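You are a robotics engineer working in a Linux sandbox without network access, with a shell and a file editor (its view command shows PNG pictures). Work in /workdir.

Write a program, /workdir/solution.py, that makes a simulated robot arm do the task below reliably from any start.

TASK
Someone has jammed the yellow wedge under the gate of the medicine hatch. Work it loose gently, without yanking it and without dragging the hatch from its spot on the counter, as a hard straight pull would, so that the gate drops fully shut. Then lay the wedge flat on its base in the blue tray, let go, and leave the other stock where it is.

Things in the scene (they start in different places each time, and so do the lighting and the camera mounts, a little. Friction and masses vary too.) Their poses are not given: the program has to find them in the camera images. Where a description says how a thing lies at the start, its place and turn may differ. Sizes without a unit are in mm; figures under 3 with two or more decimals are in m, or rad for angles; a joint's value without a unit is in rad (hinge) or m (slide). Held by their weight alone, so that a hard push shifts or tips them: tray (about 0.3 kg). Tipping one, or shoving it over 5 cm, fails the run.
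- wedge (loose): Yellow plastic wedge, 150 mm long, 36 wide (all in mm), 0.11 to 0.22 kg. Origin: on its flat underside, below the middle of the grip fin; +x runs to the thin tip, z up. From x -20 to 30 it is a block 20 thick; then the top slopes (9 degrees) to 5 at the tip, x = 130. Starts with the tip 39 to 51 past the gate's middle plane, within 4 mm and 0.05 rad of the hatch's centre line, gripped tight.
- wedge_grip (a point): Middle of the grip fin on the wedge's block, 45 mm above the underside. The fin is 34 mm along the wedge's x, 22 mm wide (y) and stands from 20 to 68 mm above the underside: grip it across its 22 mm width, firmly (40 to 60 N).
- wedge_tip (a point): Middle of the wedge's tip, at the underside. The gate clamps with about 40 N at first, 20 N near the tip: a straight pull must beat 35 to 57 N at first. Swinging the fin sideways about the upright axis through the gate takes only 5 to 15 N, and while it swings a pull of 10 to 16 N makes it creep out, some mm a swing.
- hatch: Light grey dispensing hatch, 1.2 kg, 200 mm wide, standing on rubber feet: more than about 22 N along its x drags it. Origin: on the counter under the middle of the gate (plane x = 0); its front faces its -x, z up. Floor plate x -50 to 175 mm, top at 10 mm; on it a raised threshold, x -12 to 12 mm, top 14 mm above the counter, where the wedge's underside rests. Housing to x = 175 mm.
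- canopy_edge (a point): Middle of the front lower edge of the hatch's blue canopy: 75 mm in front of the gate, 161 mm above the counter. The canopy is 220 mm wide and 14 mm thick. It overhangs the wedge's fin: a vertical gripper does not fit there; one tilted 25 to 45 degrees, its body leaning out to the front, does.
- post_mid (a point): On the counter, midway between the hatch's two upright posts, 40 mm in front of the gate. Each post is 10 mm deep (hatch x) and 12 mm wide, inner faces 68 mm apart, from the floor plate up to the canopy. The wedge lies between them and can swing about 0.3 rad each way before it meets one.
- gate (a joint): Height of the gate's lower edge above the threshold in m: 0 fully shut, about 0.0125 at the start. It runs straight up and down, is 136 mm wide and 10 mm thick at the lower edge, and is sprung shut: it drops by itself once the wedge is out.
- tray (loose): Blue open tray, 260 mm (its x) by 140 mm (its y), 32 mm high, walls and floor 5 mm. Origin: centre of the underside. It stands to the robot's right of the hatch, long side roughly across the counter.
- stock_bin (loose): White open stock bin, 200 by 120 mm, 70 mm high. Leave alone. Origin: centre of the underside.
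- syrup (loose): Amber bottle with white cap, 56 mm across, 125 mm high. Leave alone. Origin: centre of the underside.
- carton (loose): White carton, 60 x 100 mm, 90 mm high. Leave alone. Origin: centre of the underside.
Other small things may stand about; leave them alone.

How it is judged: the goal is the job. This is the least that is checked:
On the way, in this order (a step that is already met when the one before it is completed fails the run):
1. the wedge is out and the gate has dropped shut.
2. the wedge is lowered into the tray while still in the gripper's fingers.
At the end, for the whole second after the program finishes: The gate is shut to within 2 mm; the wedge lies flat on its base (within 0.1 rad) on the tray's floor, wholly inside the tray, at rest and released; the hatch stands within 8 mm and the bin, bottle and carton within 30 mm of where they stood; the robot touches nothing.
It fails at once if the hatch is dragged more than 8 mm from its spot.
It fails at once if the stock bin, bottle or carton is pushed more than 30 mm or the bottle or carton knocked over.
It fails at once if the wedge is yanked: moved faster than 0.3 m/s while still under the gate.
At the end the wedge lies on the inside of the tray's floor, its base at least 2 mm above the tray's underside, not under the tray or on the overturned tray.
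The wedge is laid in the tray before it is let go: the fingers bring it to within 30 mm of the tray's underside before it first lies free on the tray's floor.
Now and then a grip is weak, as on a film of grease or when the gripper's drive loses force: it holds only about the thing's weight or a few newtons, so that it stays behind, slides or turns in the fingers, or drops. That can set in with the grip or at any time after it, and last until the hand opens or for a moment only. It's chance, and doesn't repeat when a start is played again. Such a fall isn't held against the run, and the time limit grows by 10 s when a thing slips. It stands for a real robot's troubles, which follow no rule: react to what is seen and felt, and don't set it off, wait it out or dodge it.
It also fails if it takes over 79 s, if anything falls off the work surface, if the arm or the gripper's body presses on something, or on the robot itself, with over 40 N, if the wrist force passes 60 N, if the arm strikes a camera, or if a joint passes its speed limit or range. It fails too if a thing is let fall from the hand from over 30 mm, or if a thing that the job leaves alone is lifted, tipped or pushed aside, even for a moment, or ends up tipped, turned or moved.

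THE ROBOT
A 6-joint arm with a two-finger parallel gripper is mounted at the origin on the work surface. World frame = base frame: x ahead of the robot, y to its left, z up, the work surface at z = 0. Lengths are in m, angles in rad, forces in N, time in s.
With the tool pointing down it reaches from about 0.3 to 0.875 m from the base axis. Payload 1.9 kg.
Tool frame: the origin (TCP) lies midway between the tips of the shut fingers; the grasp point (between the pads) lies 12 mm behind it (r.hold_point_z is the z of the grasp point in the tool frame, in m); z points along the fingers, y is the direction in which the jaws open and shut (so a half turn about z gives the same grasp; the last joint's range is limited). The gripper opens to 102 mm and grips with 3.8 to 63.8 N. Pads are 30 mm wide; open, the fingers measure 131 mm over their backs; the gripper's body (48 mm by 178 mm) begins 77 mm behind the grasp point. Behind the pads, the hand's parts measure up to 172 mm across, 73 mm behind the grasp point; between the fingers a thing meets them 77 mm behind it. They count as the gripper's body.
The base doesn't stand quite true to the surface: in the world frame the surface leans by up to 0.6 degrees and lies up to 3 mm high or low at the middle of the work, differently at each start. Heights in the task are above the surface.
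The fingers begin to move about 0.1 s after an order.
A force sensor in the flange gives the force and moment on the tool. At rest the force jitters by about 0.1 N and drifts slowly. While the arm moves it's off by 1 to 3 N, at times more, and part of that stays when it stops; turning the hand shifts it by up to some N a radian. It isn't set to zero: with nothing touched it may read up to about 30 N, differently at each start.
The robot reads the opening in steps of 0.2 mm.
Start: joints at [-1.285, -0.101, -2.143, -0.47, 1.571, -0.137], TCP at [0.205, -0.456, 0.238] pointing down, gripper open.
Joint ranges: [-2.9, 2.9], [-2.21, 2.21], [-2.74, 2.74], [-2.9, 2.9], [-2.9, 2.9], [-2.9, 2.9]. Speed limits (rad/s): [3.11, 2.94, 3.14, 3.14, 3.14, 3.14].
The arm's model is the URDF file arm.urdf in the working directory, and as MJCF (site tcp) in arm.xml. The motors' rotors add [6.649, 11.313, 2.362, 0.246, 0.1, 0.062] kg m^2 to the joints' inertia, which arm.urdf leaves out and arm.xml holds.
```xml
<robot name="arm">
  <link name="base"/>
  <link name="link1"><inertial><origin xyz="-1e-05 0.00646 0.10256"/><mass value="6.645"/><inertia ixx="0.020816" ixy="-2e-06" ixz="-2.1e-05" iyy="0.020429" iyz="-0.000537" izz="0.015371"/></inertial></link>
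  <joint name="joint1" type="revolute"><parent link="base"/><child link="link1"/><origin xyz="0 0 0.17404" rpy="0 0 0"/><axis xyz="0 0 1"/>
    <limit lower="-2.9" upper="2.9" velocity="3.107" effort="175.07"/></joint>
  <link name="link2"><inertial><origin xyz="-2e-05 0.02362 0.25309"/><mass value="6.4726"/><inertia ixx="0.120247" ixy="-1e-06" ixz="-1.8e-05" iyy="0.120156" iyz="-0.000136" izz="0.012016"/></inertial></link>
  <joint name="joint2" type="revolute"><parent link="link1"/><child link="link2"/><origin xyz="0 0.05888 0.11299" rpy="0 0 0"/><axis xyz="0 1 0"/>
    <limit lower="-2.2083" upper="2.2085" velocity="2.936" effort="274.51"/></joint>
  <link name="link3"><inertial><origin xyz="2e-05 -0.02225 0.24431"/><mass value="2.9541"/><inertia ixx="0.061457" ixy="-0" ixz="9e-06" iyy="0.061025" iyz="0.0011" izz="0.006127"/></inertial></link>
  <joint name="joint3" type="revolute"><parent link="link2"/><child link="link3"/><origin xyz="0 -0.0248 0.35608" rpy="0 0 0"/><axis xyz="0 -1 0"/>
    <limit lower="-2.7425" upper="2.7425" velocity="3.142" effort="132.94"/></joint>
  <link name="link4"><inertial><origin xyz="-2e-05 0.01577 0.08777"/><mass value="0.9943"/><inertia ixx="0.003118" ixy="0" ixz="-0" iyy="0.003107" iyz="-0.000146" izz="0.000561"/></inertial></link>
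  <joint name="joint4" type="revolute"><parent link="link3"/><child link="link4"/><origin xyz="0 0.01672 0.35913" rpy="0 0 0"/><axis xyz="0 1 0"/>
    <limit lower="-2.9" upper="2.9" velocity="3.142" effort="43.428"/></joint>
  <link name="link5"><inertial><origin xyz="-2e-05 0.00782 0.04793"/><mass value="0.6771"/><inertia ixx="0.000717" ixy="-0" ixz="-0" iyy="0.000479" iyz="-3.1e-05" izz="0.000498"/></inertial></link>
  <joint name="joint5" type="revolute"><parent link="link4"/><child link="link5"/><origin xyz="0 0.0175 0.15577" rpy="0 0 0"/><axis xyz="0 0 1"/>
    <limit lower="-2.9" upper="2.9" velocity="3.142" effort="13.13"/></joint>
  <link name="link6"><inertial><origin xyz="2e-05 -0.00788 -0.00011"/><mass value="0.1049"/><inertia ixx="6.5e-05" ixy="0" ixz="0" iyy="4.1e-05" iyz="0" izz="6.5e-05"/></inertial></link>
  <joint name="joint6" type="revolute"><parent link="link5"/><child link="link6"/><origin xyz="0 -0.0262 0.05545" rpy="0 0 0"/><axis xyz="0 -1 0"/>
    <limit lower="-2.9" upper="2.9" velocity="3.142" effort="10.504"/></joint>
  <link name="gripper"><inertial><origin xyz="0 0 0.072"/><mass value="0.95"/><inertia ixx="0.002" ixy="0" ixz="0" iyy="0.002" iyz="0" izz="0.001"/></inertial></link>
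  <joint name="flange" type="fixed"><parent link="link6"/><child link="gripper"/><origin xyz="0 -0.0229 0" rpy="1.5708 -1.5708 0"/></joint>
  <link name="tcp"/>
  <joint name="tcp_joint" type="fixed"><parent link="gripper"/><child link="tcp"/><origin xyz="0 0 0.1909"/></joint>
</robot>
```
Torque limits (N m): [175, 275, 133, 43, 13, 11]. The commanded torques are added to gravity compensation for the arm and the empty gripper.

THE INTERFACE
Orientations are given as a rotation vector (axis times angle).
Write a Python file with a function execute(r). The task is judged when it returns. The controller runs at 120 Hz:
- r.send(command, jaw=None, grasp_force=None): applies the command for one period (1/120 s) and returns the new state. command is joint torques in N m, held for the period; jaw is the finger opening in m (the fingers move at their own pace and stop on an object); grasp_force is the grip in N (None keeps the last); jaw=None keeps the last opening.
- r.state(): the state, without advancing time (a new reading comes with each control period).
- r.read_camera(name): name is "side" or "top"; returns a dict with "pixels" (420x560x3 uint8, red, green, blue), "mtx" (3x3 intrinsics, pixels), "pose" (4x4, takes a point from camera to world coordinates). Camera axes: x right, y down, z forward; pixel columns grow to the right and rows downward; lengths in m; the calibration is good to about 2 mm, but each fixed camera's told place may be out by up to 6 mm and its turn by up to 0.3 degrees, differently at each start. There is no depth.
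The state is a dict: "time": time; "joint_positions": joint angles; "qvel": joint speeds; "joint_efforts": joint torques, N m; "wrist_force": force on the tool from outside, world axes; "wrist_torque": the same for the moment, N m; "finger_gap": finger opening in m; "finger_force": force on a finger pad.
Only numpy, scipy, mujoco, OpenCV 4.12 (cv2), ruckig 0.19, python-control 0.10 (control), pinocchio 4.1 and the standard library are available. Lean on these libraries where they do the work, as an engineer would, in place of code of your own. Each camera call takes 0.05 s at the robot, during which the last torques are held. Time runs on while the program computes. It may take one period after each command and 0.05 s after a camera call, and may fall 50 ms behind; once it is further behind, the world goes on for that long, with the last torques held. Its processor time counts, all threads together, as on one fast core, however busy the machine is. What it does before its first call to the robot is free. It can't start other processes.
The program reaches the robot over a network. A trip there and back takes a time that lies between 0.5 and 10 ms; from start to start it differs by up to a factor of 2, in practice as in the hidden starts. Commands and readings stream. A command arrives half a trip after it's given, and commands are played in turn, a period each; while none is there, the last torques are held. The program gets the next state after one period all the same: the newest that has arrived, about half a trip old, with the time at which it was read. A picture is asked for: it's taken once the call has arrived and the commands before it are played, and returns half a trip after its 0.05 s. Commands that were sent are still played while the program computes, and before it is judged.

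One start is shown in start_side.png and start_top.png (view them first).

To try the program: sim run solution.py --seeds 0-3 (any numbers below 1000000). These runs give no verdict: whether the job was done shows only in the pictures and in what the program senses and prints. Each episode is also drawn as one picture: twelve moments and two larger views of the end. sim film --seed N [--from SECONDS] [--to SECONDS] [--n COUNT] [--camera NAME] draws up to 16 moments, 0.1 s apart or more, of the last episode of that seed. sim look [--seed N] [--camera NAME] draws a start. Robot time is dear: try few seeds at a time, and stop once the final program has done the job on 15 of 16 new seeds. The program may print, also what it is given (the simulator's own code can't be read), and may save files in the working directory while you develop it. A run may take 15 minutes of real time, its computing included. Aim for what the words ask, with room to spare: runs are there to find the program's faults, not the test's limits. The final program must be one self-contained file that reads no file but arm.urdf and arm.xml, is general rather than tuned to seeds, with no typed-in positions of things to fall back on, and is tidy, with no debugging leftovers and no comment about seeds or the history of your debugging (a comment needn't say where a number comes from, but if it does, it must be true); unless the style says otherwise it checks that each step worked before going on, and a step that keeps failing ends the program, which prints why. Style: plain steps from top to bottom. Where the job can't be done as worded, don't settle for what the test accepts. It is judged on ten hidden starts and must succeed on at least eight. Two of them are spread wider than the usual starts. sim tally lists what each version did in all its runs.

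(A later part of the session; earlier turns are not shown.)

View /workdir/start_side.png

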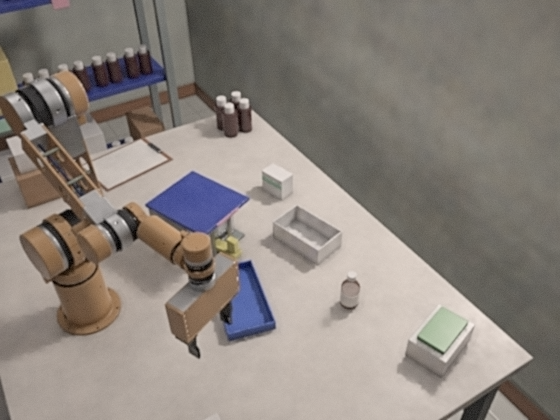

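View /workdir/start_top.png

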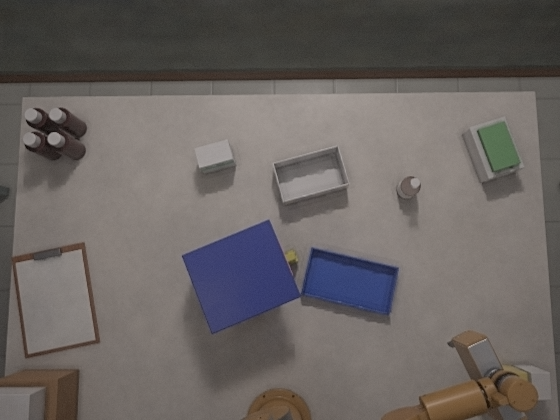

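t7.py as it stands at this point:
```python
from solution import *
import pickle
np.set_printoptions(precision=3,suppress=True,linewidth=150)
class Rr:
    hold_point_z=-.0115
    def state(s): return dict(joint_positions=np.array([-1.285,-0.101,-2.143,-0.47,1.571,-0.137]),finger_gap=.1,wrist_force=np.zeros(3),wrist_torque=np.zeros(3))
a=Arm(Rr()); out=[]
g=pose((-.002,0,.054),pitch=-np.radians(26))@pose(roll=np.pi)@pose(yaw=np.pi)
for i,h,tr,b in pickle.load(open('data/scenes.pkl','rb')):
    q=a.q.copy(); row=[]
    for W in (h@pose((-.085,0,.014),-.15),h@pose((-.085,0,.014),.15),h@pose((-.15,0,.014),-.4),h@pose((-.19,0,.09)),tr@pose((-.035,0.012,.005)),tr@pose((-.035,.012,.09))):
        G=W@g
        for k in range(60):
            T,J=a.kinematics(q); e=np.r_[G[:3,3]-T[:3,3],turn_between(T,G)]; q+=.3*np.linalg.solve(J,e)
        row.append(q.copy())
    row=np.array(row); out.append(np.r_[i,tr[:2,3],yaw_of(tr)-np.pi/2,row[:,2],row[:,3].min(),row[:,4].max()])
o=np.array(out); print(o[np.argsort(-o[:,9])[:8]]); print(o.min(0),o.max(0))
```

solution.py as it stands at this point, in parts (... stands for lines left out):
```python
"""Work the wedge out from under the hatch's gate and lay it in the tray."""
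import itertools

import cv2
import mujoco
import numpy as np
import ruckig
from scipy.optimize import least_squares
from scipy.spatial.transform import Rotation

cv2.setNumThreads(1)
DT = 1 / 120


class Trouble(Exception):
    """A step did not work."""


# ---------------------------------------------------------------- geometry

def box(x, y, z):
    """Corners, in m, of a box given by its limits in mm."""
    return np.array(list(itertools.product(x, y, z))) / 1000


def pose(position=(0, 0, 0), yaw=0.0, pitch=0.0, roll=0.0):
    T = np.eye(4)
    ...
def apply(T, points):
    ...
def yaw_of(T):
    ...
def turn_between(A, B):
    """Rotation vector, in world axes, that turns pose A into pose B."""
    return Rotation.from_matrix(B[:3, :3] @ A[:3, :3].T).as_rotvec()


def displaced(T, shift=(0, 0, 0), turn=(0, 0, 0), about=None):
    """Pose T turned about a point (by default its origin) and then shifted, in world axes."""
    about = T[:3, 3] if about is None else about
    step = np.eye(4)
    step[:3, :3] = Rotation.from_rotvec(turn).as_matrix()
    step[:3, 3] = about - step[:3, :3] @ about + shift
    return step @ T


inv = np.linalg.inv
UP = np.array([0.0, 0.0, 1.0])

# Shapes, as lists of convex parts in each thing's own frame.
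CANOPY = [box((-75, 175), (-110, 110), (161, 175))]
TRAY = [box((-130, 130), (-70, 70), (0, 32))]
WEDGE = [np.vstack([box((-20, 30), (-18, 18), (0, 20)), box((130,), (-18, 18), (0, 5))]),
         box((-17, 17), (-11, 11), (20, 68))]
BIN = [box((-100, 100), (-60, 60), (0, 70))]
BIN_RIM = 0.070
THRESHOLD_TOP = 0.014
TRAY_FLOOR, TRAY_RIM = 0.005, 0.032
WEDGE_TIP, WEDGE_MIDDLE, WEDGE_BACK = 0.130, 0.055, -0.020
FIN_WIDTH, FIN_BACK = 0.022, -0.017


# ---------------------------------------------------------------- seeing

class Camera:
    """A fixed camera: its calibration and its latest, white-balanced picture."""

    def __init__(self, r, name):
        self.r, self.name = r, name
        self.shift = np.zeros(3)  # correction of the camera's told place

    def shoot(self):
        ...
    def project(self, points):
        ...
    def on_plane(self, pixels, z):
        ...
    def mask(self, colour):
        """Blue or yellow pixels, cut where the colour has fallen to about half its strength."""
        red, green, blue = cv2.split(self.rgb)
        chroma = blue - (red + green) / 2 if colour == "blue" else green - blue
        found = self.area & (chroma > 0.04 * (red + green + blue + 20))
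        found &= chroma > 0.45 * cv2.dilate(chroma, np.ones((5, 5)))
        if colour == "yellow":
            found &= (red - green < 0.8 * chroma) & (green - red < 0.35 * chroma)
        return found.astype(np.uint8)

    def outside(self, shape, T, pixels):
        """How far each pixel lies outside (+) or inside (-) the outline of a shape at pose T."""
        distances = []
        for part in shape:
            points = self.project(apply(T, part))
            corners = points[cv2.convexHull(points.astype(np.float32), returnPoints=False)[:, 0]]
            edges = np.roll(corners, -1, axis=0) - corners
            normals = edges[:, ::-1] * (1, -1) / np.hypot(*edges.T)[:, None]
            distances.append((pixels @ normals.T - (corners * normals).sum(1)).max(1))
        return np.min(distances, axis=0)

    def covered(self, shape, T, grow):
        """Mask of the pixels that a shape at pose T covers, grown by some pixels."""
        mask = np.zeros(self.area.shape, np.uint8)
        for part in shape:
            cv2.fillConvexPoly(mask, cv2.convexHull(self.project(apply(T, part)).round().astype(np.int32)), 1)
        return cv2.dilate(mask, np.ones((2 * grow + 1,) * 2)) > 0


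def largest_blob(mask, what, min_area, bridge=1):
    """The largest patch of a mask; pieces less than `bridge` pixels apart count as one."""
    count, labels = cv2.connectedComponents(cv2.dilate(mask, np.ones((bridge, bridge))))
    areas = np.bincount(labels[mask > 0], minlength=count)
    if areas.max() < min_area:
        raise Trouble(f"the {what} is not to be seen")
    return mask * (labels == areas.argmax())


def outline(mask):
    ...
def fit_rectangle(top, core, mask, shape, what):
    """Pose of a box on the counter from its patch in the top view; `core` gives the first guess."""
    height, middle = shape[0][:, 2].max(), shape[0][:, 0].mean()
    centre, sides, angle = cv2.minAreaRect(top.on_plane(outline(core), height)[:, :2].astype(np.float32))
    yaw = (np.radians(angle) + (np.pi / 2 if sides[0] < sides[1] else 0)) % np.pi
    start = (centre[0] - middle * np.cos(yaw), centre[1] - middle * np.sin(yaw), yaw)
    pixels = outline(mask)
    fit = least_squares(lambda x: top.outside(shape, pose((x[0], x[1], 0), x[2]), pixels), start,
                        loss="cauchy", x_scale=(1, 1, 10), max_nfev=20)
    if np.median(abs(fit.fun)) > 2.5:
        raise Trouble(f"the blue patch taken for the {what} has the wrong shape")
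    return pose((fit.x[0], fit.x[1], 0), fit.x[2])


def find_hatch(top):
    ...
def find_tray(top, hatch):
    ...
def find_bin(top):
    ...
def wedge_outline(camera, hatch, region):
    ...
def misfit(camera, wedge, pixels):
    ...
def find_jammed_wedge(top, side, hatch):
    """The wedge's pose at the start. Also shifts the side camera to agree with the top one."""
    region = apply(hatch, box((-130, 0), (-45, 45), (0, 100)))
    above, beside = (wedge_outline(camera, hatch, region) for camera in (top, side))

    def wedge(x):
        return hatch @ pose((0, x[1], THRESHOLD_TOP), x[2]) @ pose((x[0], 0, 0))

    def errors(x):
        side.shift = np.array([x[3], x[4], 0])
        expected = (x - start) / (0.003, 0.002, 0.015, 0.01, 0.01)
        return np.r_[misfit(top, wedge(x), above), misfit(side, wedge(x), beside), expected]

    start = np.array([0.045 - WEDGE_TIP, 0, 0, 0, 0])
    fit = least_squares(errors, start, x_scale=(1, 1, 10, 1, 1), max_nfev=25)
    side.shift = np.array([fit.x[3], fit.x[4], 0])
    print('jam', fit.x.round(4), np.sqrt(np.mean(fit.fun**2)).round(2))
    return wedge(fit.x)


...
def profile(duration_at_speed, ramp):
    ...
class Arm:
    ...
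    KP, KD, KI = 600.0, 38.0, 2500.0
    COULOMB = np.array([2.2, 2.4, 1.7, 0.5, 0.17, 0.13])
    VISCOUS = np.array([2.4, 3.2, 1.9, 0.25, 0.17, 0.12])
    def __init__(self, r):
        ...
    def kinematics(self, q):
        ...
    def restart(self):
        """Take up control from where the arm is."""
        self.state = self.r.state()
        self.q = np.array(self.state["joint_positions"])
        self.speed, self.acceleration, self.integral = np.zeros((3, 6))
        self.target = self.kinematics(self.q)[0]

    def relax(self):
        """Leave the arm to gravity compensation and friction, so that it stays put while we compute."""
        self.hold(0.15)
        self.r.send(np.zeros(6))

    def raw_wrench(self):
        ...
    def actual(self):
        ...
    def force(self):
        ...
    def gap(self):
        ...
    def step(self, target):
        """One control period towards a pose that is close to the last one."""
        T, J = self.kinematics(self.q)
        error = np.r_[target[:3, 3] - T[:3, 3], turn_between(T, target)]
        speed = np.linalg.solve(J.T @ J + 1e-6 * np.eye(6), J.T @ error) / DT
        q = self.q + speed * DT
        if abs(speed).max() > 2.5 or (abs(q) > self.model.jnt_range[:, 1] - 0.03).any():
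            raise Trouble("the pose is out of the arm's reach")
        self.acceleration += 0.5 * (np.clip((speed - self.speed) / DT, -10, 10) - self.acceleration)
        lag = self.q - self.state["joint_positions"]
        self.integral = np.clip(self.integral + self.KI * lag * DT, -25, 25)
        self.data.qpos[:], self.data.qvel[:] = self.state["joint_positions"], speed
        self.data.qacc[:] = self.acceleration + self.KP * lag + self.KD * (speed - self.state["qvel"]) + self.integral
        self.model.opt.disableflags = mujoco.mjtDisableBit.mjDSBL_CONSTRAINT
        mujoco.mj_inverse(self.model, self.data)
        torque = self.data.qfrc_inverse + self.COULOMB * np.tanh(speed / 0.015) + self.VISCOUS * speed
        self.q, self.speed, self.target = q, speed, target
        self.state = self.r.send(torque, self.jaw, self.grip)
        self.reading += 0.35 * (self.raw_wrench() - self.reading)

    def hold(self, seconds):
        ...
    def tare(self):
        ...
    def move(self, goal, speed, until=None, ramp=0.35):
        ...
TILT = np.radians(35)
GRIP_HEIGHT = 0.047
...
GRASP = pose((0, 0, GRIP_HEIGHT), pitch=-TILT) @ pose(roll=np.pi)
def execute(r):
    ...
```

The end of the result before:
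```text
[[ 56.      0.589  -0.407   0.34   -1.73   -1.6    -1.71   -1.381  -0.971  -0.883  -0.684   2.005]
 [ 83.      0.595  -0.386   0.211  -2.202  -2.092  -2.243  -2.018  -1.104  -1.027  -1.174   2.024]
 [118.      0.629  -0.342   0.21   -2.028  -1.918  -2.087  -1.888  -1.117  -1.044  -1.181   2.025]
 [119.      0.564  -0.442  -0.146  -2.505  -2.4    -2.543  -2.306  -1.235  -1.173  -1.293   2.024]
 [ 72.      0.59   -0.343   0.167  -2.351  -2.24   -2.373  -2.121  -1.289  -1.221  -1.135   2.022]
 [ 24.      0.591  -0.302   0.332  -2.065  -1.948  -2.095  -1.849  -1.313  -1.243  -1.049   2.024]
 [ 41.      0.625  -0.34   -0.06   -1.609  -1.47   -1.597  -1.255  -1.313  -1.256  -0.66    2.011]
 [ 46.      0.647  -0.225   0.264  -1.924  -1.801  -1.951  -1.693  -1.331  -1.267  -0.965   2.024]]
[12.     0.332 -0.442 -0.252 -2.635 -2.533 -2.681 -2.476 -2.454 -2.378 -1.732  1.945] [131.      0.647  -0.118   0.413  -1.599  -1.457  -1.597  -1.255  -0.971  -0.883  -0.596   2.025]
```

```bash
cd /workdir; cat > gz.py <<'E'
from solution import *
import pickle,sys
rows=[]
for hsh in sys.argv[1:]:
    F=pickle.load(open(f'data/r_{hsh}.pkl','rb'))['frames']
    class R:
        def read_camera(s,n): return [f for m,f in F if m==n][s.k]
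    r=R(); r.k=0; top,side=Camera(r,'top'),Camera(r,'side'); top.shoot(); h=find_hatch(top); t=[]
    for k in (0,-1):
        r.k=k; side.shoot(); x,y=side.project(h[None,:3,3])[0].astype(int)-(35,35)
        t.append(cv2.resize((side.rgb[y:y+50,x:x+70,::-1]*1.6).clip(0,255).astype(np.uint8),None,fx=6,fy=6,interpolation=cv2.INTER_CUBIC))
    rows.append(np.hstack(t))
if len(rows)%2: rows.append(rows[0]*0)
cv2.imwrite('z.png',np.vstack([np.hstack(rows[k:k+2]) for k in range(0,len(rows),2)]))
E
python gz.py 7e24e5
```

View /workdir/z.png

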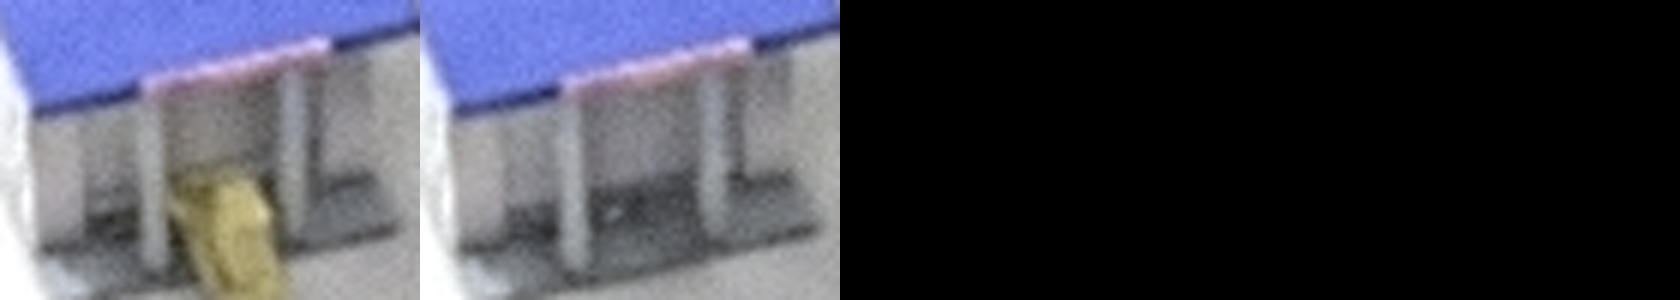

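```bash
cd /workdir; cat > solution.py <<'E'
"""Work the wedge out from under the hatch's gate and lay it in the tray.

The steps are in do_job(), at the end of the file. Poses are 4x4 matrices in the world frame.
"""
import itertools
from dataclasses import dataclass

import cv2
import mujoco
import numpy as np
import ruckig
from numpy.linalg import inv, norm
from scipy.optimize import least_squares
from scipy.spatial.transform import Rotation

cv2.setNumThreads(1)
DT = 1 / 120
UP = np.array([0.0, 0.0, 1.0])


class Trouble(Exception):
    """A step did not work."""


# ---------------------------------------------------------------- geometry

def box(x, y, z):
    """Corners, in m, of a box given by its limits in mm."""
    return np.array(list(itertools.product(x, y, z))) / 1000


def pose(position=(0, 0, 0), yaw=0.0, pitch=0.0, roll=0.0):
    T = np.eye(4)
    T[:3, :3] = Rotation.from_euler("ZYX", (yaw, pitch, roll)).as_matrix()
    T[:3, 3] = position
    return T


def apply(T, points):
    return np.asarray(points) @ T[:3, :3].T + T[:3, 3]


def yaw_of(T):
    return np.arctan2(T[1, 0], T[0, 0])


def pitch_of(T):
    return -np.arcsin(T[2, 0])


def turn_between(A, B):
    """Rotation vector, in world axes, that turns pose A into pose B."""
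    return Rotation.from_matrix(B[:3, :3] @ A[:3, :3].T).as_rotvec()


def displaced(T, shift=(0, 0, 0), turn=(0, 0, 0), about=None):
    """Pose T turned about a point (by default its origin) and then shifted, in world axes."""
    about = T[:3, 3] if about is None else about
    step = np.eye(4)
    step[:3, :3] = Rotation.from_rotvec(turn).as_matrix()
    step[:3, 3] = about - step[:3, :3] @ about + shift
    return step @ T


# Shapes, as lists of convex parts in each thing's own frame.
CANOPY = [box((-75, 175), (-110, 110), (161, 175))]
TRAY = [box((-130, 130), (-70, 70), (0, 32))]
BIN = [box((-100, 100), (-60, 60), (0, 70))]
WEDGE = [np.vstack([box((-20, 30), (-18, 18), (0, 20)), box((130,), (-18, 18), (0, 5))]),
         box((-17, 17), (-11, 11), (20, 68))]
WORKSPACE = [box((250, 850), (-620, 620), (0, 180))]

CANOPY_FRONT = np.array([-0.075, 0, 0.168])
THRESHOLD_TOP, GATE_HALF_THICKNESS, POST_FRONT, POST_INSIDE = 0.014, 0.005, -0.045, 0.034
TRAY_FLOOR, TRAY_RIM, TRAY_INSIDE = 0.005, 0.032, np.array([0.125, 0.065])
BIN_RIM = 0.070
WEDGE_TIP, WEDGE_MIDDLE, WEDGE_BACK, WEDGE_HALF_WIDTH = 0.130, 0.055, -0.020, 0.018
FIN_WIDTH, FIN_LENGTH = 0.022, 0.034
PAD_HALF_WIDTH, FINGER_THICKNESS = 0.015, 0.0145


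def rim(shape, T):
    """Points along the upper edge of a box-shaped thing."""
    corners = apply(T, shape[0][[1, 3, 7, 5, 1]])
    return np.vstack([np.linspace(a, b, 80) for a, b in itertools.pairwise(corners)])


def room(points, wedge):
    """Clearance, seen from above, between some points and the wedge with fingers on its fin."""
    x, y, _ = apply(inv(wedge), points).T
    return np.max([WEDGE_BACK - 0.002 - x, x - WEDGE_TIP, abs(y) - FIN_WIDTH / 2 - FINGER_THICKNESS], axis=0).min()


def at_gate(hatch, depth, offset=0.0, yaw=0.0, pitch=0.0):
    """A wedge on the threshold: its origin `depth` from the gate, its axis `offset` off centre there."""
    return hatch @ pose((0, offset, THRESHOLD_TOP), yaw, pitch) @ pose((-depth, 0, 0))


def gate_coordinates(hatch, wedge):
    """The reverse of at_gate: depth, offset and yaw."""
    local = inv(hatch) @ wedge
    depth = -local[0, 3] / local[0, 0]
    return depth, local[1, 3] + depth * local[1, 0], yaw_of(local)


def under_gate(hatch, wedge):
    x, y, z = apply(inv(hatch) @ wedge, (WEDGE_TIP, 0, 0))
    return x > -GATE_HALF_THICKNESS - 0.002 and abs(y) < 0.06 and z < 0.035


def flat_in_tray(tray, wedge):
    """Upright and wholly between the walls, which leaves it nothing to rest on but the floor."""
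    corners = apply(inv(tray) @ wedge, WEDGE[0])
    return wedge[2, 2] > np.cos(0.2) and (abs(corners[:, :2]) < TRAY_INSIDE).all()


# ---------------------------------------------------------------- seeing

class Camera:
    """A fixed camera: its calibration and its latest, white-balanced picture."""

    def __init__(self, r, name):
        self.r, self.name = r, name
        self.shift = np.zeros(3)  # correction of the camera's told place

    def shoot(self):
        frames = [self.r.read_camera(self.name) for _ in range(2)]
        self.mtx, self.told = np.array(frames[0]["mtx"]), np.array(frames[0]["pose"])
        self.rgb = np.mean([f["pixels"] for f in frames], axis=0, dtype=np.float32)
        self.area = self.covered(WORKSPACE, np.eye(4))
        grey = np.median(self.rgb[self.area][::7], axis=0)
        self.rgb *= grey.mean() / grey

    def project(self, points):
        p = (points - self.told[:3, 3] - self.shift) @ self.told[:3, :3] @ self.mtx.T
        return p[:, :2] / p[:, 2:]

    def on_plane(self, pixels, z):
        rays = np.c_[pixels, np.ones(len(pixels))] @ inv(self.mtx).T @ self.told[:3, :3].T
        eye = self.told[:3, 3] + self.shift
        return eye + rays * (z - eye[2]) / rays[:, 2:]

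    def mask(self, colour):
        """Blue or yellow pixels, cut where the colour has fallen to about half its strength."""
        red, green, blue = cv2.split(self.rgb)
        chroma = blue - (red + green) / 2 if colour == "blue" else green - blue
        found = self.area & (chroma > 0.04 * (red + green + blue + 20))
        found &= chroma > 0.45 * cv2.dilate(chroma, np.ones((5, 5)))
        if colour == "yellow":
            found &= (red - green < 0.9 * chroma) & (green - red < 0.4 * chroma)
        return found.astype(np.uint8)

    def covered(self, shape, T, grow=0):
        """Mask of the pixels that a shape at pose T covers, grown by some pixels."""
        mask = np.zeros(self.rgb.shape[:2], np.uint8)
        for part in shape:
            cv2.fillConvexPoly(mask, cv2.convexHull(self.project(apply(T, part)).round().astype(np.int32)), 1)
        return cv2.dilate(mask, np.ones((2 * grow + 1,) * 2)) > 0

    def outside(self, shape, T, pixels):
        """How far each pixel lies outside (+) or inside (-) the outline of a shape at pose T."""
        distances = []
        for part in shape:
            points = self.project(apply(T, part))
            corners = points[cv2.convexHull(points.astype(np.float32), returnPoints=False)[:, 0]]
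            edges = np.roll(corners, -1, axis=0) - corners
            normals = edges[:, ::-1] * (1, -1) / np.hypot(*edges.T)[:, None]
            distances.append((pixels @ normals.T - (corners * normals).sum(1)).max(1))
        return np.min(distances, axis=0)


def largest_blob(mask, what, min_area, bridge=1):
    """The largest patch of a mask; pieces less than `bridge` pixels apart count as one."""
    count, labels = cv2.connectedComponents(cv2.dilate(mask, np.ones((bridge, bridge))))
    areas = np.bincount(labels[mask > 0], minlength=count)
    if areas.max() < min_area:
        raise Trouble(f"the {what} is not to be seen")
    return mask * (labels == areas.argmax())


def outline(mask):
    """A hundred or two points on a mask's border, to a third of a pixel."""
    x, y, w, h = cv2.boundingRect(mask)
    fine = cv2.resize(np.pad(mask[y:y + h, x:x + w], 1) * 255, None, fx=3, fy=3) // 128
    points = np.vstack(cv2.findContours(fine, cv2.RETR_EXTERNAL, cv2.CHAIN_APPROX_NONE)[0])[:, 0]
    return (points[::max(1, len(points) // 120)] - 1) / 3 + (x - 1, y - 1)


def middle_and_heading(points):
    """Centre and long direction, 0 to pi, of the smallest rectangle around some world points."""
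    centre, sides, angle = cv2.minAreaRect(points[:, :2].astype(np.float32))
    return np.array(centre), (np.radians(angle) + (np.pi / 2 if sides[0] < sides[1] else 0)) % np.pi


def fit_rectangle(top, core, mask, shape, what):
    """Pose of a box from its patch in the top view, with its x axis towards the robot's left."""
    centre, yaw = middle_and_heading(top.on_plane(outline(core), shape[0][:, 2].max()))
    origin = centre - shape[0][:, 0].mean() * np.array([np.cos(yaw), np.sin(yaw)])
    pixels = outline(mask)
    fit = least_squares(lambda x: top.outside(shape, pose((x[0], x[1], 0), x[2]), pixels), (*origin, yaw),
                        loss="cauchy", x_scale=(1, 1, 10), max_nfev=20)
    if np.median(abs(fit.fun)) > 2.5:
        raise Trouble(f"the blue patch taken for the {what} has the wrong shape")
    return pose((fit.x[0], fit.x[1], 0), fit.x[2])


def find_hatch(top):
    """The canopy is the widest blue patch; the hatch's front faces the tray, on the robot's right."""
    blue = cv2.morphologyEx(top.mask("blue"), cv2.MORPH_CLOSE, np.ones((3, 3)))
    inset = cv2.distanceTransform(blue, cv2.DIST_L2, 5)
    core = largest_blob((inset > 0.7 * inset.max()).astype(np.uint8), "canopy", 200)
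    near_core = cv2.distanceTransform(1 - core, cv2.DIST_L2, 5) < inset.max()
    return fit_rectangle(top, core, largest_blob(blue * near_core, "canopy", 3000), CANOPY, "canopy")


def find_tray(top, hatch):
    blue = largest_blob(top.mask("blue") * ~top.covered(CANOPY, hatch, 3), "tray", 1500)
    return fit_rectangle(top, blue, blue, TRAY, "tray")


def find_bin(top):
    """The bin is as pale as the counter, so search a plan view for the thin bright line of its rim."""
    cell, corner = 0.003, WORKSPACE[0][0, :2]
    size = (np.ptp(WORKSPACE[0], axis=0)[:2] / cell).astype(int)
    cells = np.float32([(0, 0), (1, 0), (0, 1), (1, 1)] * size)
    pixels = top.project(np.c_[corner + cell * cells, np.full(4, BIN_RIM)]).astype(np.float32)
    ridges = cv2.morphologyEx(np.log(top.rgb.mean(2) + 10), cv2.MORPH_TOPHAT, np.ones((3, 3)))
    ridges = np.minimum(ridges, 0.2) * (cv2.dilate(top.mask("blue"), np.ones((5, 5))) == 0)
    plan = cv2.warpPerspective(ridges, cv2.getPerspectiveTransform(pixels, cells), tuple(size))
    wall_middles = box((-98, 98), (-58, 58), (0,))[[0, 1, 3, 2]]
    matches = []
    for yaw in np.arange(0, np.pi, 0.04):
        corners = np.round(16 * (apply(pose(yaw=yaw), wall_middles)[:, :2] / cell + 40)).astype(np.int32)
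        template = cv2.polylines(np.zeros((81, 81), np.uint8), [corners], True, 255, 1, cv2.LINE_AA, 4)
        scores = cv2.filter2D(plan, -1, np.float32(template / template.sum()), borderType=cv2.BORDER_CONSTANT)
        _, score, _, place = cv2.minMaxLoc(scores)
        matches.append((score, place, yaw))
    _, place, yaw = max(matches)
    return pose((*(corner + cell * np.array(place)), 0), yaw)


def wedge_outline(camera, hatch, region):
    """Border of the yellow patch within a region of the world, less where the canopy cuts it off."""
    yellow = cv2.morphologyEx(camera.mask("yellow"), cv2.MORPH_OPEN, np.ones((3, 3)))
    pixels = outline(largest_blob(yellow * camera.covered([region], np.eye(4)), "wedge", 15, bridge=7))
    return pixels[camera.outside(CANOPY, hatch, pixels) > 3]


def misfit(views, wedge):
    """Outline errors. Points inside the outline count less, as parts of the wedge may be hidden."""
    distance = np.concatenate([camera.outside(WEDGE, wedge, pixels) for camera, pixels in views])
    return np.where(distance > 0, np.sqrt(4 * np.log1p(distance ** 2 / 4)), -np.sqrt(0.5 * np.log1p(distance ** 2)))


def fit_wedge(views, model, guess, spread):
    """Fit model(x) -> pose, with x expected within about `spread` of `guess`. Returns cost and pose."""
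    guess, spread = np.array(guess), np.array(spread)
    fit = least_squares(lambda u: np.r_[misfit(views, model(guess + spread * u)), u], np.zeros(len(guess)),
                        max_nfev=20, ftol=1e-3)
    return fit.cost, model(guess + spread * fit.x)


def find_jammed_wedge(top, side, hatch):
    """The wedge's pose at the start. Also shifts the side camera to agree with the top one."""
    region = apply(hatch, box((-130, 0), (-45, 45), (0, 100)))
    views = [(camera, wedge_outline(camera, hatch, region)) for camera in (top, side)]

    def model(x):
        side.shift = np.array([x[3], x[4], 0])
        return at_gate(hatch, *x[:3])

    return fit_wedge(views, model, (WEDGE_TIP - 0.045, 0, 0, 0, 0), (0.002, 0.001, 0.01, 0.01, 0.01))[1]


def find_wedge(top, side, hatch, last):
    """The wedge's pose wherever it has come to lie, given where it was last thought to be."""
    above = wedge_outline(top, hatch, last[:3, 3] * (1, 1, 0) + box((-300, 300), (-300, 300), (0, 80)))
    centre, heading = middle_and_heading(top.on_plane(above, 0.025))
    beside = wedge_outline(side, hatch, (*centre, 0) + box((-110, 110), (-110, 110), (0, 90)))
    views = [(top, above), (side, beside)]

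    guesses = []
    for yaw, roll in itertools.product((heading, heading + np.pi), (0, np.pi / 2, -np.pi / 2)):
        T = pose((*centre, 0.022), yaw, 0, roll) @ pose((-WEDGE_MIDDLE, 0, -0.015 if roll == 0 else -0.03))
        guesses.append((*T[:3, 3], yaw, 0, roll))
    x, y, _ = apply(inv(hatch), (*centre, 0))
    if x > -0.19 and abs(y) < 0.08:  # partly hidden by the canopy: go by its back end
        depth = WEDGE_BACK - apply(inv(hatch), top.on_plane(above, 0.03))[:, 0].min()
        T = at_gate(hatch, depth, 0, np.arctan(y / x))
        guesses.append((*T[:3, 3], yaw_of(T), 0, 0))
    fits = [fit_wedge(views, lambda x: pose(x[:3], *x[3:]), guess, (0.02, 0.02, 0.004, 0.2, 0.04, 0.04))
            for guess in guesses]
    cost, wedge = min(fits, key=lambda fit: fit[0])
    print('costs', np.round([f[0] for f in fits]), len(above) + len(beside))  #DEV

    if under_gate(hatch, wedge):
        guess = (*gate_coordinates(hatch, wedge), 0)
        cost, wedge = fit_wedge(views, lambda x: at_gate(hatch, *x), guess, (0.01, 0.002, 0.05, 0.005))
    if cost > len(above) + len(beside):
        raise Trouble("the yellow patch does not look like the wedge lying on its base or side")
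    return wedge


@dataclass
class Scene:
    top: Camera
    side: Camera
    hatch: np.ndarray
    tray: np.ndarray
    bin: np.ndarray
    wedge: np.ndarray

    def correct(self, error):
        """Shift all that the cameras tell by an error that the fingers have felt."""
        self.top.shift += error
        self.side.shift += error
        for T in (self.hatch, self.tray, self.bin, self.wedge):
            T[:3, 3] += error


# ---------------------------------------------------------------- moving

def profile(cruise_time, ramp):
    """Progress from 0 to 1, a value a period, reaching full speed in `ramp` seconds."""
    speed = 1 / max(cruise_time, 0.02)
    limits, path = ruckig.InputParameter(1), ruckig.Trajectory(1)
    limits.target_position, limits.max_velocity = [1.0], [speed]
    limits.max_acceleration, limits.max_jerk = [1.5 * speed / ramp], [4.5 * speed / ramp ** 2]
    ruckig.Ruckig(1).calculate(limits, path)
    for t in np.arange(DT, path.duration + DT, DT):
        yield path.at_time(min(t, path.duration))[0][0]


class Arm:
    """Computed-torque control of the grasp point's pose, with a force sensor that can be zeroed."""

    KP, KD, KI = 600.0, 38.0, 2500.0
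    COULOMB = np.array([2.2, 2.4, 1.7, 0.5, 0.17, 0.13])
    VISCOUS = np.array([2.4, 3.2, 1.9, 0.25, 0.17, 0.12])

    def __init__(self, r):
        self.model = mujoco.MjModel.from_xml_path("arm.xml")
        self.model.opt.gravity[:] = 0
        self.model.opt.disableflags = mujoco.mjtDisableBit.mjDSBL_CONSTRAINT
        self.model.site("tcp").pos[2] += r.hold_point_z
        self.data = mujoco.MjData(self.model)
        self.r = r
        self.resume()
        self.jaw, self.grip = self.gap, 20.0
        self.held_width = None  # while set, each step checks that the thing is still in the fingers
        self.zero, self.reading = np.zeros(3), np.array(self.state["wrist_force"])

    def kinematics(self, q):
        self.data.qpos[:] = q
        mujoco.mj_kinematics(self.model, self.data)
        mujoco.mj_comPos(self.model, self.data)
        T, J = np.eye(4), np.zeros((6, 6))
        T[:3, :3], T[:3, 3] = self.data.site_xmat[0].reshape(3, 3), self.data.site_xpos[0]
        mujoco.mj_jacSite(self.model, self.data, J[:3], J[3:], 0)
        return T, J

    @property
    def actual(self):
        return self.kinematics(self.state["joint_positions"])[0]

    @property
    def force(self):
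        return self.reading - self.zero

    @property
    def gap(self):
        return self.state["finger_gap"]

    def rest(self):
        """Leave the arm to gravity compensation and friction, so that it stays put while we compute."""
        self.hold(0.15)
        self.r.send(np.zeros(6))

    def resume(self):
        """Take up control from where the arm is."""
        self.state = self.r.state()
        self.q = np.array(self.state["joint_positions"])
        self.speed, self.acceleration, self.integral, self.twist = np.zeros((4, 6))
        self.target = self.actual

    def step(self, target, planned=True):
        """One period towards a pose close to the last. Only planned motion is fed forward in full."""
        T, J = self.kinematics(self.q)
        error = np.r_[target[:3, 3] - T[:3, 3], turn_between(T, target)]
        speed = np.linalg.solve(J.T @ J + 1e-6 * np.eye(6), J.T @ error) / DT
        q = self.q + speed * DT
        if abs(speed).max() > 2.5 or (abs(q) > self.model.jnt_range[:, 1] - 0.02).any():
            raise Trouble("the pose is out of the arm's reach")
        wanted = np.clip((speed - self.speed) / DT, -8, 8) if planned else 0
        self.acceleration += 0.5 * (wanted - self.acceleration)
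        lag = self.q - self.state["joint_positions"]
        self.integral = np.clip(self.integral + self.KI * lag * DT, -25, 25)
        self.data.qpos[:], self.data.qvel[:] = self.state["joint_positions"], speed
        self.data.qacc[:] = self.acceleration + self.KP * lag + self.KD * (speed - self.state["qvel"]) + self.integral
        mujoco.mj_inverse(self.model, self.data)
        torque = self.data.qfrc_inverse + self.COULOMB * np.tanh(speed / 0.02) + self.VISCOUS * speed
        self.q, self.speed, self.target = q, speed, target
        if planned:
            self.twist[:] = 0
        self.state = self.r.send(torque, self.jaw, self.grip)
        self.reading += 0.35 * (self.state["wrist_force"] - self.reading)
        if self.held_width and self.gap < self.held_width - 0.005:
            self.held_width = None
            raise Trouble("the wedge slipped out of the fingers")

    def glide(self, velocity, spin=(0, 0, 0), about=None):
        """One period at a speed that answers to the force, smoothed to keep that loop stable."""
        self.twist += (np.r_[velocity, spin] - self.twist) * DT / 0.08
        self.step(displaced(self.target, self.twist[:3] * DT, self.twist[3:] * DT, about), planned=False)

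    def hold(self, seconds):
        for _ in range(round(seconds / DT)):
            self.step(self.target)

    def tare(self):
        self.hold(0.15)
        readings = []
        for _ in range(12):
            self.step(self.target)
            readings.append(self.reading.copy())
        self.zero = np.mean(readings, axis=0)

    def move(self, goal, speed, until=None, limit=15.0):
        """Straight move. Returns True if `until()` ends it; stops on a force change beyond `limit`."""
        start, before = self.target, self.force
        shift, turn = goal[:3, 3] - start[:3, 3], turn_between(start, goal)
        for s in profile(max(norm(shift), 0.3 * norm(turn)) / speed, ramp=0.2 + 0.6 * speed):
            self.step(displaced(start, s * shift, s * turn))
            if until and until():
                return True
            if norm(self.force - before) > limit:
                raise Trouble("the hand met something in its way")
        return False


# ---------------------------------------------------------------- the steps

# The hand leans just enough for the canopy and takes the fin high, which keeps its body above the stock.
TILT = np.radians(26)
GRASP_POINT = (-0.002, 0, 0.053)
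GRIP_FIRM, GRIP_LIGHT = 55.0, 10.0
PULL, PULL_SPEED, SWINGS_PER_SECOND = 12.0, 0.014, 0.6
RAISED_PITCH = 0.16
TRAVEL_SPEED = 0.4
ATTEMPTS = 5


def hand_on_fin(arm, wedge):
    """The hand's pose in the wedge's frame, and the fin's thickness between the jaws."""
    if wedge[2, 2] > 0.7:
        hand, width = pose(GRASP_POINT, pitch=-TILT, roll=np.pi), FIN_WIDTH
    else:  # on its side: take the fin lengthwise, leaning halfway so that it can be rolled upright
        up = np.sign(wedge[2, 1])
        hand = pose((0, 0.008 * up, 0.055), roll=np.pi - up * np.pi / 4) @ pose(yaw=np.pi / 2)
        width = FIN_LENGTH
    return min(hand, hand @ pose(yaw=np.pi), key=lambda h: norm(turn_between(arm.target, wedge @ h))), width


def backed_off(hand, distance):
    return hand @ pose((0, 0, -distance))


def survey(arm, lookout):
    top, side = Camera(arm.r, "top"), Camera(arm.r, "side")
    arm.move(lookout, TRAVEL_SPEED)
    arm.rest()
    top.shoot()
    side.shoot()
    hatch = find_hatch(top)
    scene = Scene(top, side, hatch, find_tray(top, hatch), find_bin(top), find_jammed_wedge(top, side, hatch))
    arm.resume()
    return scene


def look_again(arm, scene, lookout):
    arm.move(lookout, TRAVEL_SPEED)
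    arm.rest()
    scene.top.shoot()
    scene.side.shoot()
    scene.hatch = find_hatch(scene.top)
    scene.tray = find_tray(scene.top, scene.hatch)
    scene.wedge = find_wedge(scene.top, scene.side, scene.hatch, scene.wedge)
    arm.resume()


def feel_for_hatch(arm, scene):
    """Touch the canopy's front edge with the fingertips to take out the cameras' error that way."""
    ahead = scene.hatch[:3, 0]
    hand = scene.hatch @ hand_on_fin(arm, scene.hatch)[0]
    fingertip = PAD_HALF_WIDTH * np.cross(hand[:3, 2], -scene.hatch[:3, 1]) - arm.r.hold_point_z * hand[:3, 2]
    hand[:3, 3] = apply(scene.hatch, CANOPY_FRONT) - fingertip
    arm.jaw = 0.06
    arm.move(displaced(hand, -0.06 * ahead + 0.02 * UP), TRAVEL_SPEED)
    arm.move(displaced(hand, -0.016 * ahead), 0.12)
    arm.tare()
    if not arm.move(displaced(hand, 0.018 * ahead), 0.012, until=lambda: arm.force @ ahead < -2):
        raise Trouble("the canopy is not where the camera saw it")
    print('touch', round((arm.actual - hand)[:3, 3] @ ahead, 4), 'side', (scene.side.shift @ scene.hatch[:3, :3]).round(4))  #DEV
    scene.correct((arm.actual - hand)[:3, 3] @ ahead * ahead)
    arm.move(displaced(arm.target, -0.05 * ahead), 0.12)


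def grip_fin(arm, scene):
    """Close slowly on the fin, giving way to the first finger that touches. Returns the hand-in-wedge pose."""
    grasp, width = hand_on_fin(arm, scene.wedge)
    hand = scene.wedge @ grasp
    play = np.clip(room(rim(BIN, scene.bin), displaced(scene.wedge, -0.01 * scene.wedge[:3, 0])) - 0.01, 0.012, 0.02)
    arm.jaw = width + 2 * play
    arm.move(backed_off(hand, 0.11), TRAVEL_SPEED)
    arm.move(backed_off(hand, 0.04), 0.15, limit=10)
    arm.move(hand, 0.04, limit=8)
    arm.tare()
    across = hand[:3, 1]
    arm.grip = GRIP_FIRM
    while arm.jaw > max(width - 0.02, 0):
        arm.jaw -= 0.03 * DT
        arm.glide(np.clip(0.003 * arm.force @ across, -0.02, 0.02) * across)
    if abs(arm.gap - width) > 0.004:
        raise Trouble("the fingers did not close on the fin")
    arm.held_width = width
    error = (arm.actual - hand)[:3, 3] @ across * across
    print('grip', (error @ scene.hatch[:3, :3]).round(4), arm.gap, arm.force.round(1), arm.state['time'])  #DEV
    if under_gate(scene.hatch, scene.wedge):
        scene.correct(error * (1, 1, 0))
    return grasp


def plan_swings(scene):
    """Middle heading, offset at the gate and amplitude of swings that miss both posts and the bin."""
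    bin_rim, plans = rim(BIN, scene.bin), []
    for heading, amplitude in itertools.product(np.linspace(-0.33, 0.33, 23), (0.14, 0.11, 0.08, 0.06)):
        offset, widest = 0.035 * heading, abs(heading) + amplitude
        if -POST_FRONT * np.tan(widest) - abs(offset) + WEDGE_HALF_WIDTH / np.cos(widest) < POST_INSIDE - 0.005:
            plans.append((heading, offset, amplitude))

    def merit(plan):
        heading, offset, amplitude = plan
        places = ((0.142, heading - amplitude), (0.142, heading + amplitude), (0.152, heading))
        clear = min(room(bin_rim, at_gate(scene.hatch, depth, offset, yaw)) for depth, yaw in places)
        return 50 * min(clear, 0.015) + amplitude - 0.2 * abs(heading)

    return max(plans, key=merit)


def work_loose(arm, scene, grasp, plan):
    """Swing the wedge about the gate under a light pull, until it comes freely without swinging."""
    heading, aimed_offset, amplitude = plan
    free_depth = WEDGE_TIP + GATE_HALF_THICKNESS + WEDGE_HALF_WIDTH * abs(heading)
    tray_rim, sideways = rim(TRAY, scene.tray), scene.hatch[:3, 1]
    vigour = calm = pitch = 0.0
    for t in np.arange(0, 30, DT):
        wedge = scene.wedge = arm.target @ inv(grasp)
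        depth, offset, yaw = gate_coordinates(scene.hatch, wedge)
        resistance, side_force, lift = arm.force @ wedge[:3, :3]
        calm = 0.0 if depth < free_depth or resistance > 6 else calm + DT
        if calm > 0.75:
            print('out', round(depth, 4), arm.state['time'])  #DEV
            return
        if depth > free_depth + 0.025:
            raise Trouble("the fingers slid along the fin")

        vigour = np.clip(vigour + (DT if calm == 0 else -DT) / 0.3, 0, 1)
        steering = np.clip((depth - 0.075) / 0.03, 0, 1)
        aimed_yaw = steering * heading + vigour * amplitude * np.sin(2 * np.pi * SWINGS_PER_SECOND * t)
        pull_speed = np.clip(0.002 * (PULL * min(t / 0.5, 1) - resistance), -PULL_SPEED, PULL_SPEED)

        # With the tray close behind, raise the wedge's back end over its rim before pulling on.
        tray_room = room(tray_rim, wedge)
        if tray_room < 0.015:
            pitch = RAISED_PITCH
        if tray_room < 0.008 and pitch_of(wedge) < 0.85 * RAISED_PITCH:
            pull_speed = min(pull_speed, 0)

        velocity = (-pull_speed * wedge[:3, 0] + 0.0012 * (lift - 0.5) * UP
                    + (0.0005 * side_force + 1.5 * (steering * aimed_offset - offset)) * sideways)
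        spin = (np.clip(8 * (aimed_yaw - yaw), -0.7, 0.7) * UP
                + np.clip(3 * (pitch - pitch_of(wedge)), -0.12, 0.12) * wedge[:3, 1])
        arm.r.extra.append(np.r_[arm.state['time'], depth, offset, yaw, wedge[2, 3], resistance, side_force, lift, arm.state['wrist_torque'] @ wedge[:3, :3], arm.gap, arm.state['finger_force'], (arm.actual - arm.target)[:3, 3] @ wedge[:3, :3]])  #DEV
        arm.glide(velocity, spin, about=apply(wedge, (depth, 0, 0)))
    raise Trouble("the wedge does not come loose")


def carry_to_tray(arm, scene, grasp):
    """Lift the wedge, draw it out from between the posts and bring it over the tray, as low as is safe."""
    wedge = arm.target @ inv(grasp)
    lifted = pose(wedge[:3, 3], yaw_of(wedge))
    x, y, _ = apply(inv(scene.hatch) @ lifted, (WEDGE_TIP, 0, 0))
    drawn = lifted @ pose((-max(x - POST_FRONT + 0.025, 0) if abs(y) < 0.12 else 0, 0, 0))
    # Aim a little to the tray's near side, away from the row of stock.
    spots = [scene.tray @ pose((0.005, 0.012, 0), yaw) @ pose((-WEDGE_MIDDLE, 0, 0)) for yaw in (0, np.pi)]
    over_tray = min(spots, key=lambda spot: norm(turn_between(drawn, spot)))

    shift, turn = (over_tray - drawn)[:3, 3], turn_between(drawn, over_tray)
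    way = [displaced(drawn, s * shift, s * turn) for s in np.linspace(0, 1, 12)]
    bin_in_way = min(room(rim(BIN, scene.bin), place) for place in way) < 0.025
    height = max((BIN_RIM if bin_in_way else TRAY_RIM) + 0.017, wedge[2, 3] + 0.02)
    print('carry', height)  #DEV
    for place, speed in ((lifted, 0.08), (drawn, 0.1), (over_tray, 0.15)):
        place[2, 3] = height
        scene.wedge = place
        arm.move(place @ grasp, speed, limit=9)


def set_down(arm, grasp, floor):
    """Lower the wedge until it is seated. The grip is eased at the end, so that it can settle flat."""
    seated = displaced(arm.target, (floor - (arm.target @ inv(grasp))[2, 3]) * UP)
    arm.tare()
    arm.move(displaced(seated, 0.007 * UP), 0.04, until=lambda: arm.force[2] > 3)
    arm.grip = GRIP_LIGHT
    felt = arm.move(displaced(seated, -0.012 * UP), 0.008, until=lambda: arm.force[2] > 4.5)
    print('down', felt, round((arm.actual - seated)[2, 3], 4), arm.state['time'])  #DEV
    if not felt:
        raise Trouble("the wedge was not felt to touch down")


def let_go(arm):
    """Open the hand and draw it straight back along the fingers."""
    arm.held_width = None
    arm.jaw = max(arm.gap, FIN_WIDTH) + 0.024
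    arm.hold(0.4)
    arm.move(backed_off(arm.target, 0.04), 0.1)
    arm.move(displaced(arm.target, 0.08 * UP - 0.04 * arm.target[:3, 2] * (1, 1, 0)), 0.25)


def move_wedge(arm, scene):
    """One try at freeing the wedge and laying it in the tray. Returns whether every step worked."""
    plan = plan_swings(scene)
    print('plan', np.round(plan, 3), 'gate coords', np.round(gate_coordinates(scene.hatch, scene.wedge), 4))  #DEV
    aloft = False
    try:
        grasp = grip_fin(arm, scene)
        if under_gate(scene.hatch, scene.wedge):
            work_loose(arm, scene, grasp, plan)
        aloft = True
        carry_to_tray(arm, scene, grasp)
        aloft = False
        set_down(arm, grasp, TRAY_FLOOR)
        return True
    except Trouble as trouble:
        print(f"{arm.state['time']:.1f} s: {trouble}")
        if aloft and arm.held_width:
            with suppress(Trouble):
                set_down(arm, grasp, 0)
        return False


def do_job(r):
    arm = Arm(r)
    lookout = displaced(arm.target, turn=-0.35 * UP, about=np.zeros(3))  # out of both cameras' way
    scene = survey(arm, lookout)
    start = scene.hatch, scene.top.shift.copy()
    feel_for_hatch(arm, scene)
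    for _ in range(ATTEMPTS):
        laid = move_wedge(arm, scene)
        let_go(arm)
        look_again(arm, scene, lookout)
        print('seen', (inv(scene.tray) @ scene.wedge)[:3, 3].round(4), Rotation.from_matrix((inv(scene.tray) @ scene.wedge)[:3, :3]).as_euler('ZYX').round(3), 'hatch', (inv(start[0]) @ scene.hatch)[:2, 3].round(4), yaw_of(inv(start[0]) @ scene.hatch).round(4))  #DEV
        if laid and flat_in_tray(scene.tray, scene.wedge):
            arm.rest()
            print("The wedge is out from under the gate and lies flat in the tray.")
            return
    raise Trouble(f"the wedge is not in the tray after {ATTEMPTS} tries")


def execute(r):
    try:
        do_job(r)
    except Trouble as trouble:
        r.send(np.zeros(6))
        print(f"Stopped: {trouble}.")
E
sed -i 's/^from dataclasses/from contextlib import suppress\nfrom dataclasses/' solution.py; mv solution.py src.py
cat > mk.sh <<'E'
grep -v '#DEV' src.py > solution.py; cat src.py wrap.txt > dev.py
E
sh mk.sh
cat > t8.py <<'E'
from src import *
import pickle,time
np.set_printoptions(precision=4,suppress=True,linewidth=200)
F=pickle.load(open('data/r_7e24e5.pkl','rb'))['frames']
class R:
    def read_camera(s,n): return [f for m,f in F if m==n][s.k]
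r=R(); r.k=0; top,side=Camera(r,'top'),Camera(r,'side'); top.shoot(); side.shoot(); h=find_hatch(top); w=find_jammed_wedge(top,side,h); print(gate_coordinates(h,w),side.shift)
for r.k in (0,-1):
    top.shoot(); side.shoot(); t=time.time(); w2=find_wedge(top,side,h,w); print(time.time()-t,gate_coordinates(h,w2),w2,flat_in_tray(find_tray(top,h),w2))
for i,h,tr,b in pickle.load(open('data/scenes.pkl','rb')):
    t=time.time(); p=plan_swings(Scene(0,0,h,tr,b,0)); t=time.time()-t
    if p[0]: print(i,np.array(p),[room(rim(BIN,b),at_gate(h,d,p[1],y)).round(4) for d,y in ((.142,p[0]+p[2]),(.152,p[0]))],t)
hand=pose(GRASP_POINT,pitch=-TILT,roll=np.pi); print(PAD_HALF_WIDTH * np.cross(hand[:3, 2], [0,-1,0]) +.0115 * hand[:3, 2])
E
python t8.py
```

```text
(np.float64(0.08192670702515478), np.float64(0.0005919814692824195), np.float64(0.021325611242059592)) [0.0098 0.0013 0.    ]
costs [103. 222. 224. 237. 273. 227.  46.] 297
0.6701564788818359 (np.float64(0.08158845062931952), np.float64(0.0033201115774317246), np.float64(0.05792012299432002)) [[ 0.1109 -0.9938  0.0002  0.5445]
 [ 0.9938  0.1109  0.0017 -0.0074]
 [-0.0017  0.      1.      0.0141]
 [ 0.      0.      0.      1.    ]] False
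costs [ 73. 151. 162. 117. 171. 169.] 302
0.30827784538269043 (np.float64(0.3814330181347166), np.float64(0.06325286509311903), np.float64(0.41202716690346103)) [[-0.2402 -0.9681 -0.0716  0.5861]
 [ 0.969  -0.2435  0.0418 -0.2858]
 [-0.0579 -0.0594  0.9966  0.006 ]
 [ 0.      0.      0.      1.    ]] True
24 [-0.06   -0.0021  0.14  ] [np.float64(0.0162), np.float64(0.0347)] 0.042734622955322266
35 [-0.21   -0.0074  0.14  ] [np.float64(0.015), np.float64(0.0355)] 0.012269735336303711
37 [-0.33   -0.0116  0.08  ] [np.float64(0.0166), np.float64(0.0276)] 0.011755943298339844
41 [-0.33   -0.0116  0.08  ] [np.float64(0.0158), np.float64(0.0283)] 0.0451045036315918
50 [-0.33   -0.0116  0.06  ] [np.float64(0.0003), np.float64(0.0094)] 0.011678457260131836
56 [-0.24   -0.0084  0.11  ] [np.float64(0.0152), np.float64(0.0298)] 0.013296842575073242
64 [-0.09   -0.0032  0.14  ] [np.float64(0.0158), np.float64(0.0367)] 0.03603339195251465
80 [-0.18   -0.0063  0.14  ] [np.float64(0.0155), np.float64(0.0348)] 0.047626495361328125
91 [-0.09   -0.0032  0.14  ] [np.float64(0.0182), np.float64(0.0419)] 0.03894853591918945
92 [-0.09   -0.0032  0.14  ] [np.float64(0.0175), np.float64(0.0324)] 0.044098854064941406
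97 [-0.33   -0.0116  0.06  ] [np.float64(-0.0055), np.float64(0.0037)] 0.04382777214050293
108 [-0.06   -0.0021  0.14  ] [np.float64(0.0168), np.float64(0.0358)] 0.04269814491271973
[-0.0084 -0.     -0.0169]
```

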